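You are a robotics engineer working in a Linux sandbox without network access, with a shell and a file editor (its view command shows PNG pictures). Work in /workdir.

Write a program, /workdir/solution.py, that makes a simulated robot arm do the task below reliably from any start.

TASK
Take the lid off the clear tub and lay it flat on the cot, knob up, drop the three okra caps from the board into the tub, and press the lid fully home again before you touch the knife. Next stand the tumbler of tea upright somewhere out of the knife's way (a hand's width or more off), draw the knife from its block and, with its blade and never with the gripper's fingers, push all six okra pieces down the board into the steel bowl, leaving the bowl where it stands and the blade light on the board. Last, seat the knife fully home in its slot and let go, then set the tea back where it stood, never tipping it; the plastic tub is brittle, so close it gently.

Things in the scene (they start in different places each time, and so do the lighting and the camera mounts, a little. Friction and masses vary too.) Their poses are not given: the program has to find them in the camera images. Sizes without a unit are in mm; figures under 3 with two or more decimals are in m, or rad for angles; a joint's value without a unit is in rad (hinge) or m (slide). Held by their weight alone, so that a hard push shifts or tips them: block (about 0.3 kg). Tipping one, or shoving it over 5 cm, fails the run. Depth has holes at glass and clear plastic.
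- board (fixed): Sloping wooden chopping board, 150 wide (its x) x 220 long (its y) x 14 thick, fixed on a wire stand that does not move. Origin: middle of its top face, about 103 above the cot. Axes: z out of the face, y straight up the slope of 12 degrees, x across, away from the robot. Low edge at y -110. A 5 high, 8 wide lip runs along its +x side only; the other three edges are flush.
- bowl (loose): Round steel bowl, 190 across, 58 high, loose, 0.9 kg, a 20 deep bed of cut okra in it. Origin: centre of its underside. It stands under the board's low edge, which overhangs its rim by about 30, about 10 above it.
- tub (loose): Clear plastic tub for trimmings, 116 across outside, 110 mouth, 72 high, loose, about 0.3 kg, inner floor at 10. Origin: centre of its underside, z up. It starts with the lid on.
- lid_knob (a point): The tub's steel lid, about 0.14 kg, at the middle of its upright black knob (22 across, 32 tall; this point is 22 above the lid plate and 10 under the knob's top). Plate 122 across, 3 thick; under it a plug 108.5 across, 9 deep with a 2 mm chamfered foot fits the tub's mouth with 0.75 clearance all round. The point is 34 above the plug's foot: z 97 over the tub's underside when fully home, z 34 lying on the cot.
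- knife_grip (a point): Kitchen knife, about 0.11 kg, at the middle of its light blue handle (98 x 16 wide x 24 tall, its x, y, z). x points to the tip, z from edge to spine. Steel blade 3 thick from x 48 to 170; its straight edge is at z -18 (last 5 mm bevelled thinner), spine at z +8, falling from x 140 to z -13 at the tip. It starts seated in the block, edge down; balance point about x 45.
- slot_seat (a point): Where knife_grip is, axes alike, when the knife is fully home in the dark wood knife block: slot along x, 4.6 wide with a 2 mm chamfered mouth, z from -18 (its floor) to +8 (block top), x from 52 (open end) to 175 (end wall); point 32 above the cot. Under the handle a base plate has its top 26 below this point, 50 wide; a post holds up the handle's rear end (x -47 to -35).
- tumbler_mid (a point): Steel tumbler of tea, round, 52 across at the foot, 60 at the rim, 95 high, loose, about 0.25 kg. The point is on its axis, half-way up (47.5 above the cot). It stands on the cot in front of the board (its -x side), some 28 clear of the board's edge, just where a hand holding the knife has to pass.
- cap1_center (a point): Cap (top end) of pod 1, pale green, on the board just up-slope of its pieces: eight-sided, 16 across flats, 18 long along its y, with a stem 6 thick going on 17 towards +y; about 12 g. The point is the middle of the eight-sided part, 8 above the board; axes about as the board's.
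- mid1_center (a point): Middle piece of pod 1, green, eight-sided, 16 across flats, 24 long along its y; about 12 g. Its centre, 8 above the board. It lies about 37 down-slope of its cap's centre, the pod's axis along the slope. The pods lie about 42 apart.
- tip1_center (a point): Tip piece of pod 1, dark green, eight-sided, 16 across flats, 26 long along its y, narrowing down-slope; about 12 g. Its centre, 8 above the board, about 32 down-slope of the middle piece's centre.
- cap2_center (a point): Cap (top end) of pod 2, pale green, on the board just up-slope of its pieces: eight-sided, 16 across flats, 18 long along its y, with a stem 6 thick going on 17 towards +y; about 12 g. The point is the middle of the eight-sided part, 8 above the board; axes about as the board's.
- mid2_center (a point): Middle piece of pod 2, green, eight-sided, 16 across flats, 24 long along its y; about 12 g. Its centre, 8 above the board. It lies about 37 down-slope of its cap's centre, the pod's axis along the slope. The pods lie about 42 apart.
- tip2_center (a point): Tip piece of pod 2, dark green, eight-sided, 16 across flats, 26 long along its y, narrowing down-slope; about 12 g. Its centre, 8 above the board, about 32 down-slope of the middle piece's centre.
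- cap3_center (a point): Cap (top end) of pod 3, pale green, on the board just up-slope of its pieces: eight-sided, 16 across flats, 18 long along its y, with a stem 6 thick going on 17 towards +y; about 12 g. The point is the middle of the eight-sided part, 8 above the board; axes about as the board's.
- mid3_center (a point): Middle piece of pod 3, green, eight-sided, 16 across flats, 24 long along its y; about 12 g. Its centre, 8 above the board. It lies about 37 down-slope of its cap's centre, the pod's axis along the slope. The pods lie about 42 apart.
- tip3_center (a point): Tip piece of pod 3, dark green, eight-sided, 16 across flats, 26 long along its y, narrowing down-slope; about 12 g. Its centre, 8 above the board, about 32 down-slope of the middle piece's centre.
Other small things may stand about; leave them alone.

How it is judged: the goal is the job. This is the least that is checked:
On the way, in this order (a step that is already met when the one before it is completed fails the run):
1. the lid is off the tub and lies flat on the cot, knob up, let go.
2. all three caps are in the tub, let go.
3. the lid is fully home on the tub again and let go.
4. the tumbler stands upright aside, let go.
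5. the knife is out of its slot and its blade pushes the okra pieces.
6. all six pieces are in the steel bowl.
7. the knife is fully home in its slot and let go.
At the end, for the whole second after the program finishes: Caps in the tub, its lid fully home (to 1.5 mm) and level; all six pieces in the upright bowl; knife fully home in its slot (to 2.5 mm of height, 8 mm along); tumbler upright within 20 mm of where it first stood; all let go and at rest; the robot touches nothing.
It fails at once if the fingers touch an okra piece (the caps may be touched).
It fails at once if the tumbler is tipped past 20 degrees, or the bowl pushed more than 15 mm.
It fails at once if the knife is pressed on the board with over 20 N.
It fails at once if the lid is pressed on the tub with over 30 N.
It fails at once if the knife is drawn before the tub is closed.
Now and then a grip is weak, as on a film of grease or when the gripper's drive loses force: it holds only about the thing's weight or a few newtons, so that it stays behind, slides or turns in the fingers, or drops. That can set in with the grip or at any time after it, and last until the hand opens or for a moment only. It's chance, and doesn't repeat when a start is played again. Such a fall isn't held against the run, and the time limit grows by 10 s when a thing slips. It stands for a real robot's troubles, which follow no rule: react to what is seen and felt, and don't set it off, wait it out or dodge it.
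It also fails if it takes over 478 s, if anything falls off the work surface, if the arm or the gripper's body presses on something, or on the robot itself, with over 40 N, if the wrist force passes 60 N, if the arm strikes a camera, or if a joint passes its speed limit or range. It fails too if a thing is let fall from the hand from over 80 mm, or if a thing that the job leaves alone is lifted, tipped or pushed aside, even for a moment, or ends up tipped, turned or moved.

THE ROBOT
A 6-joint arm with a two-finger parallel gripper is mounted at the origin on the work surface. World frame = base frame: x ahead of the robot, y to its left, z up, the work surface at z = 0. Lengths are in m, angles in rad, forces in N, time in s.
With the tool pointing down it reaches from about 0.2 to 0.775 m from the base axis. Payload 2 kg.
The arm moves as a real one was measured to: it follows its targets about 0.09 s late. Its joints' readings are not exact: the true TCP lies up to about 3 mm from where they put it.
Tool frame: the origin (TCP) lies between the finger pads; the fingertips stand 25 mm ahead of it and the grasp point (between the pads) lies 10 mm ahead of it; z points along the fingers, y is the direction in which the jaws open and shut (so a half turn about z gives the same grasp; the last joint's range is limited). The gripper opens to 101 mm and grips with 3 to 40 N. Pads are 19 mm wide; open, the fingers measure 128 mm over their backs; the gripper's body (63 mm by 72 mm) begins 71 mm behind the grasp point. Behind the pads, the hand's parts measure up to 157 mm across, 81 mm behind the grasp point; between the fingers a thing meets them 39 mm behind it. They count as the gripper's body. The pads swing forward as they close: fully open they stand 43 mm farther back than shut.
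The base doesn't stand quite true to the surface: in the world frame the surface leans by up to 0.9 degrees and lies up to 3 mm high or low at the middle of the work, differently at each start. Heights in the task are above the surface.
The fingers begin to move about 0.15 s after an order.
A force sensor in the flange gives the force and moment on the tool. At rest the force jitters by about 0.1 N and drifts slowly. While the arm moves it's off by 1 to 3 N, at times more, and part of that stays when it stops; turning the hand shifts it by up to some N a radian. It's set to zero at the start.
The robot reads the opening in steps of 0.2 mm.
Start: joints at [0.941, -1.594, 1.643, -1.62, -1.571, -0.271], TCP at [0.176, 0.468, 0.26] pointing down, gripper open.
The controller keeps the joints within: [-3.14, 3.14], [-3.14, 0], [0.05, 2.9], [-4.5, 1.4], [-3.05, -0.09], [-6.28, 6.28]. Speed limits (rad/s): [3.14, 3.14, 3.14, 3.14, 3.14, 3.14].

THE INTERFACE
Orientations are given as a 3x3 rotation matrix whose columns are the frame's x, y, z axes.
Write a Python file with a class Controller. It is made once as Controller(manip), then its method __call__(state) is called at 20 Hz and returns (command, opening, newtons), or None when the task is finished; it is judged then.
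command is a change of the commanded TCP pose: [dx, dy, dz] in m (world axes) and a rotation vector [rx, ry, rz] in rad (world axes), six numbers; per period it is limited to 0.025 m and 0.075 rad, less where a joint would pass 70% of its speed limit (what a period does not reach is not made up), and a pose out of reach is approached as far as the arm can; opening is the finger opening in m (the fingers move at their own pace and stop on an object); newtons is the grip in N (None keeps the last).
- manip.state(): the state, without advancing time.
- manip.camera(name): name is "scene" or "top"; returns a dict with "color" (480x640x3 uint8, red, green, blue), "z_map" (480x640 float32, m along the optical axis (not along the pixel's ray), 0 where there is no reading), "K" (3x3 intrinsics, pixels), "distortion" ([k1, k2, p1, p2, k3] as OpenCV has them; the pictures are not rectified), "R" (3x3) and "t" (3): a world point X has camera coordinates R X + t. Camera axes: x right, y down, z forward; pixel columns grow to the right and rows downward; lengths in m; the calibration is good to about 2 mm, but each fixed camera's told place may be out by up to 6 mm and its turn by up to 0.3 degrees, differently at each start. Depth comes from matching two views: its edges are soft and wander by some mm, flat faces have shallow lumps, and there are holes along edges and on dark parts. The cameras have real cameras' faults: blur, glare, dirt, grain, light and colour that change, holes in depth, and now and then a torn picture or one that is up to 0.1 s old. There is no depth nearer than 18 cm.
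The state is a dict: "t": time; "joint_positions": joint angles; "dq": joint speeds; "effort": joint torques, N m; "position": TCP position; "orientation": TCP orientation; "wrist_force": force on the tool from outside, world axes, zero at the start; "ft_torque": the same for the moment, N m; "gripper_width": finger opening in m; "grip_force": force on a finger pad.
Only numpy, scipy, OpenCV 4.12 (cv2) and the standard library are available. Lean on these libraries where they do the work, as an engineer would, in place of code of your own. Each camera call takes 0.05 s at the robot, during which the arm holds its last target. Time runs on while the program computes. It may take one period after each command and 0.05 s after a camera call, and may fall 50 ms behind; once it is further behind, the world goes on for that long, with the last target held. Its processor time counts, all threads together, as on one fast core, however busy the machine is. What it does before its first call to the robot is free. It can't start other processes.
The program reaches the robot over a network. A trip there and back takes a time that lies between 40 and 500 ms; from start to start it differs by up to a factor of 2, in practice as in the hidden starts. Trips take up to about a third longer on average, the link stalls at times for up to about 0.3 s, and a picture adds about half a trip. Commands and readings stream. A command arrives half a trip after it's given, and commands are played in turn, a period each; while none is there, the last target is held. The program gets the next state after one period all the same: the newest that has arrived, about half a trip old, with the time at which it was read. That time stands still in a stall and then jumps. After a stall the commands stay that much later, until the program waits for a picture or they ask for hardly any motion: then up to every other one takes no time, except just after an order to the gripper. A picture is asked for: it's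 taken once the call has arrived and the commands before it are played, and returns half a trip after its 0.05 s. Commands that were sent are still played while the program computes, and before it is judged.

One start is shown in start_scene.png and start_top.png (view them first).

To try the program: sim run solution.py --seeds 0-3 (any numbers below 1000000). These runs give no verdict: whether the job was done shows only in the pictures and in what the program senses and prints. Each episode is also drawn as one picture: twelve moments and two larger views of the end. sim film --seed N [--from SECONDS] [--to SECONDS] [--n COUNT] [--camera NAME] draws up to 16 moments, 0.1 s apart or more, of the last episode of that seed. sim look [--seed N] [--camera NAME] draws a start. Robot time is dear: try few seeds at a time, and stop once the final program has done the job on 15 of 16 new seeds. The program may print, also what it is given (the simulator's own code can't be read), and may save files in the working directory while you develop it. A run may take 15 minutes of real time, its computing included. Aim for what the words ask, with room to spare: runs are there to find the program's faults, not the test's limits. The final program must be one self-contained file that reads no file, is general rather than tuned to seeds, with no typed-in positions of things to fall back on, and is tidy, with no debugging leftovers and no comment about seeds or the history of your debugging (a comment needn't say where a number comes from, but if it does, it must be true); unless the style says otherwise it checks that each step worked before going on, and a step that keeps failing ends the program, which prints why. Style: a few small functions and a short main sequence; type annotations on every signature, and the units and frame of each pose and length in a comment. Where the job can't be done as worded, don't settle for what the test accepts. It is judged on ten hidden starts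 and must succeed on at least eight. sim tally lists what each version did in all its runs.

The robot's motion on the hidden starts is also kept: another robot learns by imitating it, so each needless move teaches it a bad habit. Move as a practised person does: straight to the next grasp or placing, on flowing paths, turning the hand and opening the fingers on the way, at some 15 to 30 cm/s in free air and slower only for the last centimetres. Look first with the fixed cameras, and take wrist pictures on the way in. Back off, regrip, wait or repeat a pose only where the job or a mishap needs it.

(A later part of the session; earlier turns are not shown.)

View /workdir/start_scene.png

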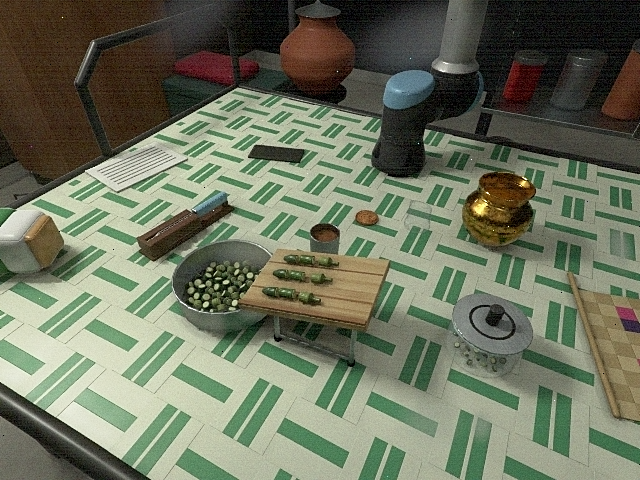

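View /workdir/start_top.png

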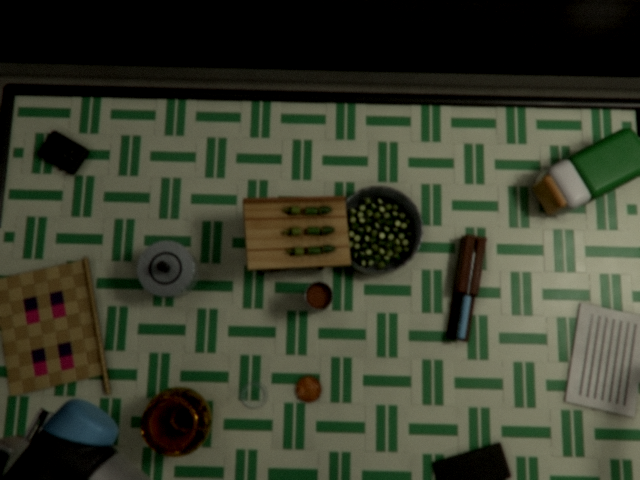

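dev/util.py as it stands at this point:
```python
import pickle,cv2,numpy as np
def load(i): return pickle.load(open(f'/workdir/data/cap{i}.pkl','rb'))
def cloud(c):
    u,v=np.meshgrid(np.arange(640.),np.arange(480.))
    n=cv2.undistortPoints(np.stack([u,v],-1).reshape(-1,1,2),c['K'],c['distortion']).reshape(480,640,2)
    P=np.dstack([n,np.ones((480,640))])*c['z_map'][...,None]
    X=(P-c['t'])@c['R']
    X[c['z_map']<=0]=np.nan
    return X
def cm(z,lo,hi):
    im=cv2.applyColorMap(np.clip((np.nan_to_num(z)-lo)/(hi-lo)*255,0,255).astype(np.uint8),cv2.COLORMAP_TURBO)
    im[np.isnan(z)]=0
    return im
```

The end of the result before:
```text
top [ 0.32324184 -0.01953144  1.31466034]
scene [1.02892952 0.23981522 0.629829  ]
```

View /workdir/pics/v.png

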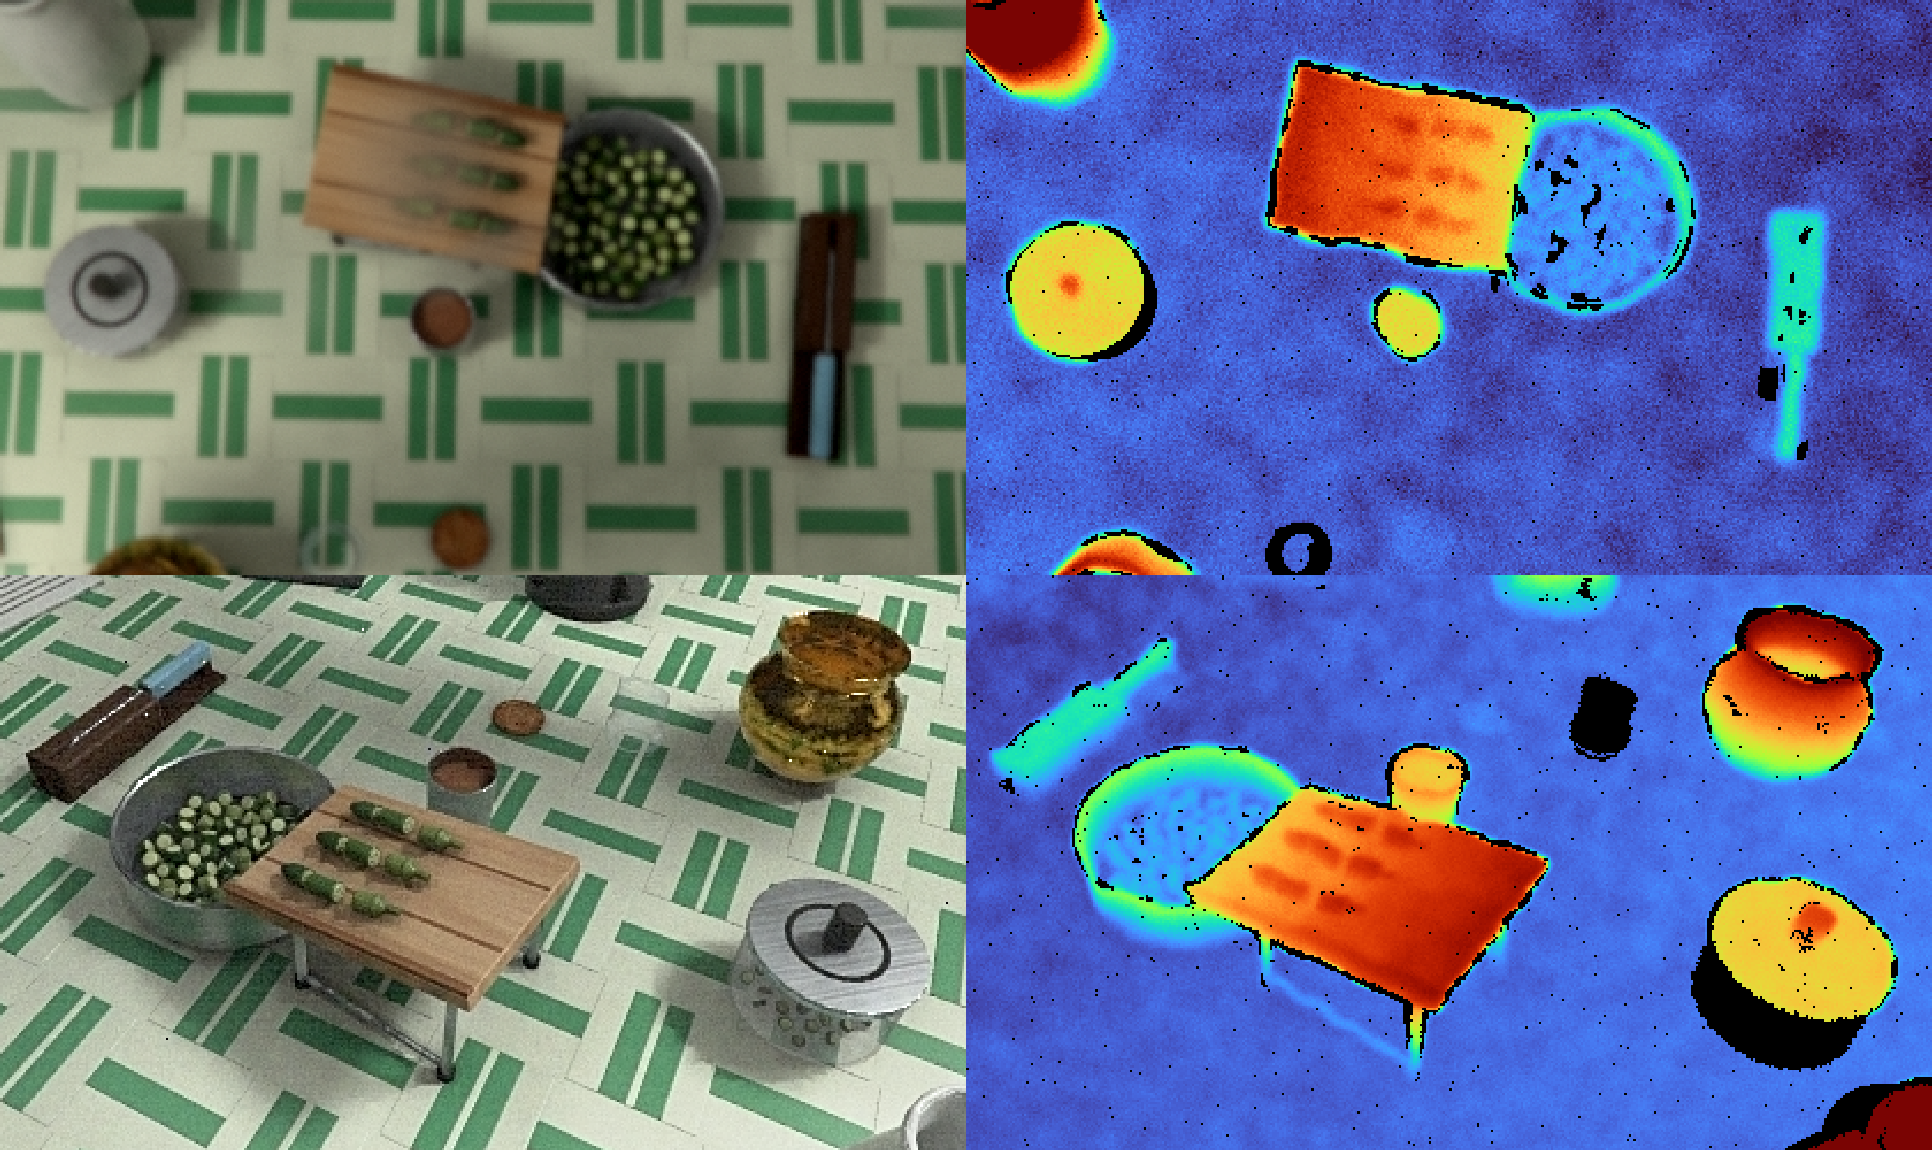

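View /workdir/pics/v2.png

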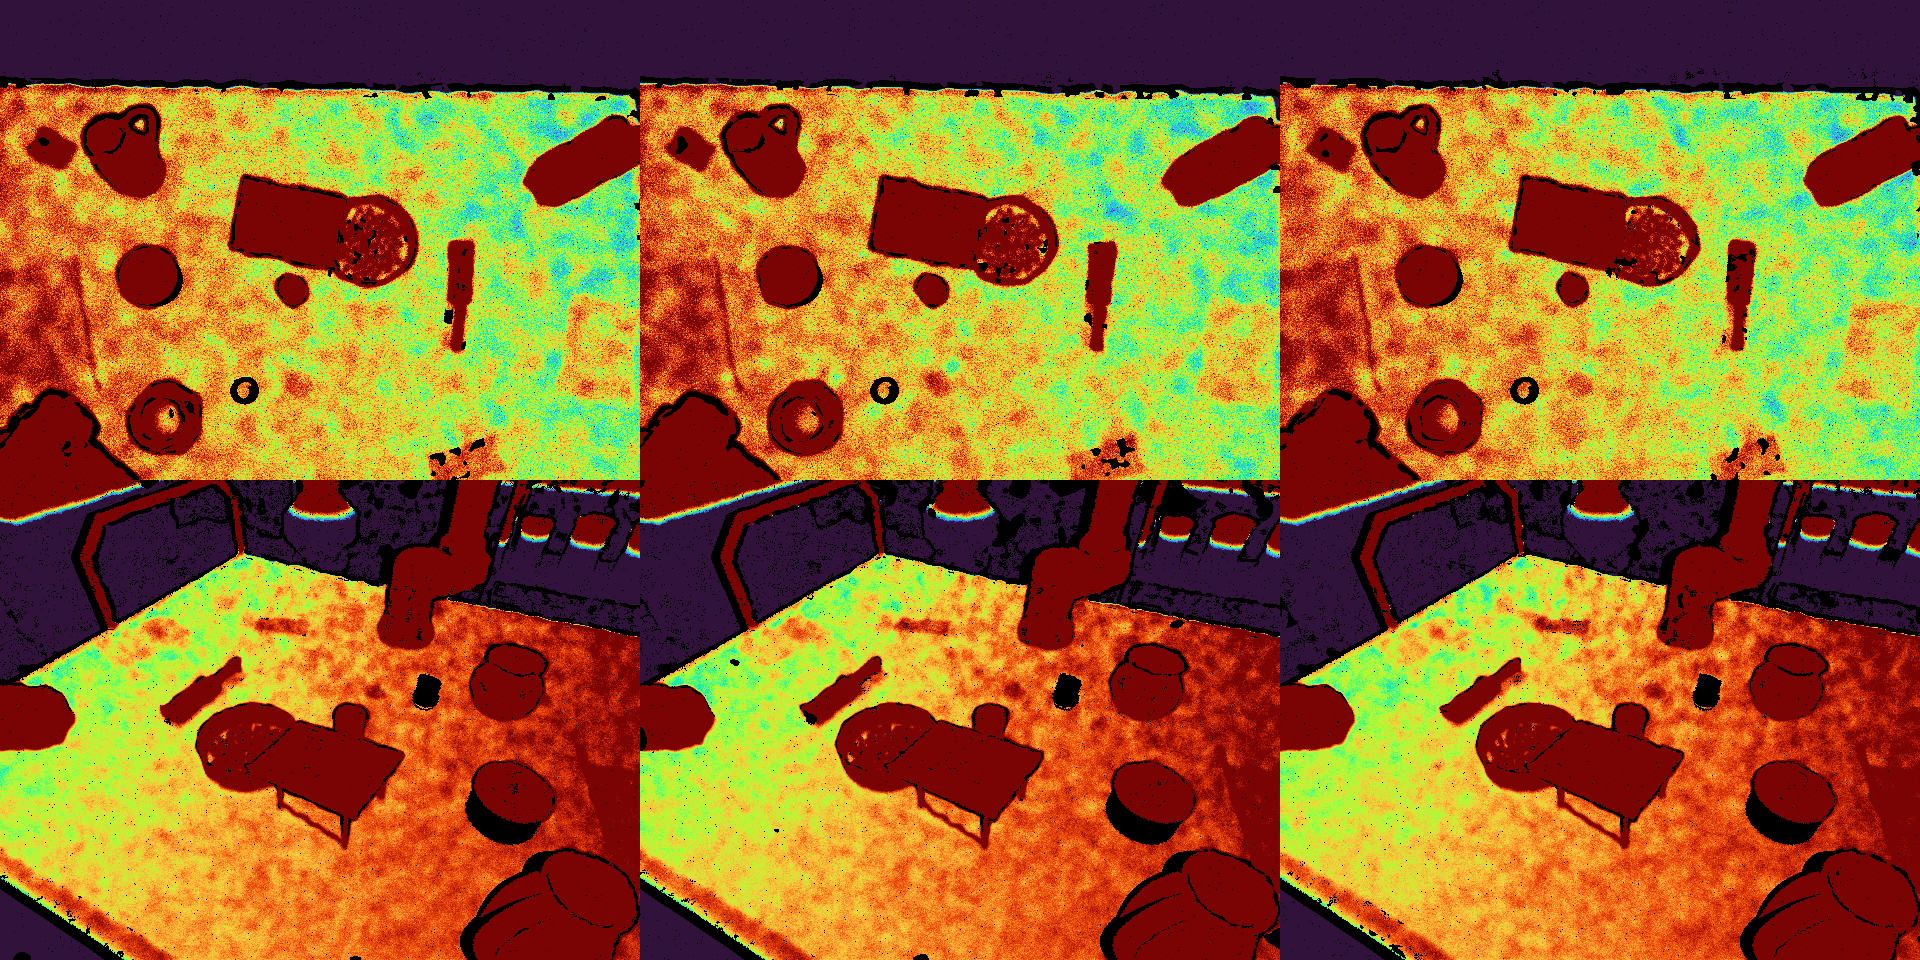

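```bash
cd /workdir; cat > dev/exp1.py <<'E'
import numpy as np, pickle, os
from scipy.spatial.transform import Rotation as Rot
def down(yaw):
    c,s=np.cos(yaw),np.sin(yaw)
    return np.array([[c,s,0],[s,-c,0],[0,0,-1.]])
class Controller:
    def __init__(s, manip):
        s.m=manip; s.g=None; s.log=[]; s.shots=[]; s.w=0.1
    def go(s,p,yaw,w,v=0.25):
        p=np.array(p);p0=s.p.copy();R0=s.R.copy();rv=Rot.from_matrix(down(yaw)@R0.T).as_rotvec()
        T=max(np.linalg.norm(p-p0)/v*1.5,np.linalg.norm(rv)/1.2*1.5,0.3);n=int(T/.05)+1
        s.w=w;f0=0
        for i in range(1,n+1):
            u=i/n;f=u*u*(3-2*u)
            d=(p-p0)*(f-f0);r=rv*(f-f0);f0=f
            s.p=s.p+d;s.R=Rot.from_rotvec(r).as_matrix()@s.R
            yield np.r_[d,r],s.w,20
    def wait(s,n):
        for i in range(n): yield np.zeros(6),s.w,20
    def shot(s):
        a=s.m.camera('scene');b=s.m.camera('top');s.shots.append(dict(scene=a,top=b,state=s.m.state(),p=s.p.copy(),R=s.R.copy()))
    def main(s):
        s.shot()
        for p,yaw,w in (((.48,.33,.17),0,.05),((.48,.33,.17),np.pi/2,.05),((.6,.08,.18),np.pi/2,.03),((.6,.08,.18),np.pi/2,.0),((.6,.08,.18),np.pi/2,.06),((.6,.08,.18),np.pi/2,.1),((.6,.08,.18),0,.03),((.45,-.33,.15),0,.04),((.45,-.33,.15),-np.pi/4,.04)):
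            yield from s.go(p,yaw,w); yield from s.wait(25); s.shot()
        n=len([f for f in os.listdir('/workdir/data') if f.startswith('exp')])
        pickle.dump(dict(log=s.log,shots=s.shots),open(f'/workdir/data/exp{n}.pkl','wb'))
    def __call__(s, state):
        if s.g is None:
            s.p=state['position'].copy();s.R=state['orientation'].copy();s.g=s.main()
        r=next(s.g,None)
        s.log.append((state,s.p.copy(),s.R.copy(),s.w))
        return r
E
time sim run dev/exp1.py --seeds 2-2; cd dev; cat > v2.py <<'E'
from util import *
import sys
d=pickle.load(open(f'../data/exp{sys.argv[1]}.pkl','rb'))
ims=[];ds=[];ts=[]
for s in d['shots'][1:]:
    for name,L in(('scene',ims),('top',ts)):
        c=s[name];p=s['state']['position']
        q=cv2.projectPoints(np.array([p+[0,0,.06],p,p+[0,0,-.025]]),cv2.Rodrigues(c['R'])[0],c['t'],c['K'],c['distortion'])[0][:,0]
        u,v=q[0].astype(int);h=75
        im=np.pad(c['color'][...,::-1],((h,h),(h,h),(0,0)))[v:v+2*h,u:u+2*h]
        im=cv2.resize(im,None,fx=4,fy=4,interpolation=cv2.INTER_CUBIC)
        for a in q[1:]: cv2.circle(im,tuple(((a-[u-h,v-h]+.5)*4).astype(int).tolist()),2,(0,0,255),-1)
        L.append(im)
        if name=='scene':
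            z=c['z_map'].copy();z[z==0]=np.nan;z0=(c['R']@p+c['t'])[2]
            ds.append(cv2.resize(np.pad(cm(z,z0-.2,z0+.05),((h,h),(h,h),(0,0)))[v:v+2*h,u:u+2*h],None,fx=4,fy=4,interpolation=cv2.INTER_NEAREST))
    print(s['p'],s['state']['position']-s['p'],s['state']['gripper_width'],s['state']['wrist_force'],s['state']['joint_positions'])
for n,L in(('v',ims),('v2',ds),('v3',ts)):
    cv2.imwrite(f'../pics/{n}.png',np.vstack([np.hstack(L[i:i+3]) for i in(0,3,6)]))
E
python3 v2.py 0
```

View /workdir/pics/v.png

View /workdir/pics/v2.png

View /workdir/pics/v3.png

```text
seed 2: ran (39.65 s, 0.05 s of it while the program computed)
  peaks (forces smoothed over 0.04 s; joint_speed as a share of its limit): {'wrist_N': 0.59, 'joint_speed': 0.37}
seed 2 drawn, picture: /workdir/pics/film_13_2.png
1 run
[0.48 0.33 0.17] [ 7.82567937e-06  2.19512201e-06 -1.08976845e-06] 0.050058 [-2.58957606 -1.30170482  0.61948743] [ 0.370164 -1.362396  1.621164 -1.829568 -1.5708    0.370164]
[0.48 0.33 0.17] [ 1.19450408e-05 -2.85809666e-06 -5.63708445e-06] 0.050058 [-0.10271099 -0.10108616 -0.16537889] [ 0.37014  -1.362396  1.621176 -1.82958  -1.570776 -1.200648]
[0.6  0.08 0.18] [ 6.22725243e-06  9.07152905e-06 -5.50687041e-06] 0.029889 [ 0.37431199  0.92893748 -0.3206241 ] [-0.09066  -1.314432  1.53462  -1.790976 -1.570788 -1.66146 ]
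[0.6  0.08 0.18] [ 6.64897485e-06 -1.79683856e-06  1.57670091e-06] -0.0 [ 0.02417086  0.88374201 -0.08386491] [-0.090672 -1.314444  1.53462  -1.790976 -1.5708   -1.66146 ]
[0.6  0.08 0.18] [ 1.03357200e-05 -2.13204224e-06  2.77673672e-06] 0.060021 [ 0.10299441  0.75939361 -0.07810645] [-0.090672 -1.314444  1.53462  -1.790988 -1.5708   -1.661448]
[0.6  0.08 0.18] [ 6.85211336e-06 -1.81530818e-06 -5.50687902e-06] 0.099873 [0.27630592 0.66784191 0.03959748] [-0.090672 -1.314432  1.53462  -1.790976 -1.5708   -1.66146 ]
[0.6  0.08 0.18] [ 5.62580762e-06 -1.70381086e-06 -3.01373378e-06] 0.029889 [-2.58360013 -1.81322343  0.4194458 ] [-0.090672 -1.314444  1.534632 -1.790988 -1.5708   -0.09066 ]
[ 0.45 -0.33  0.15] [ 7.68716749e-06 -1.19008095e-05  8.41268366e-07] 0.040095 [-2.08238221 -1.14182598 -0.03361105] [-0.875256 -1.40592   1.727076 -1.891968 -1.570788 -0.875232]
[ 0.45 -0.33  0.15] [ 3.57896712e-06  3.16526909e-06 -7.22218675e-06] 0.040095 [-3.37807234 -0.37827826 -0.19573369] [-0.875244 -1.40592   1.727088 -1.891944 -1.570788 -0.089832]

real	1m59.127s
user	0m0.049s
sys	0m0.012s
```

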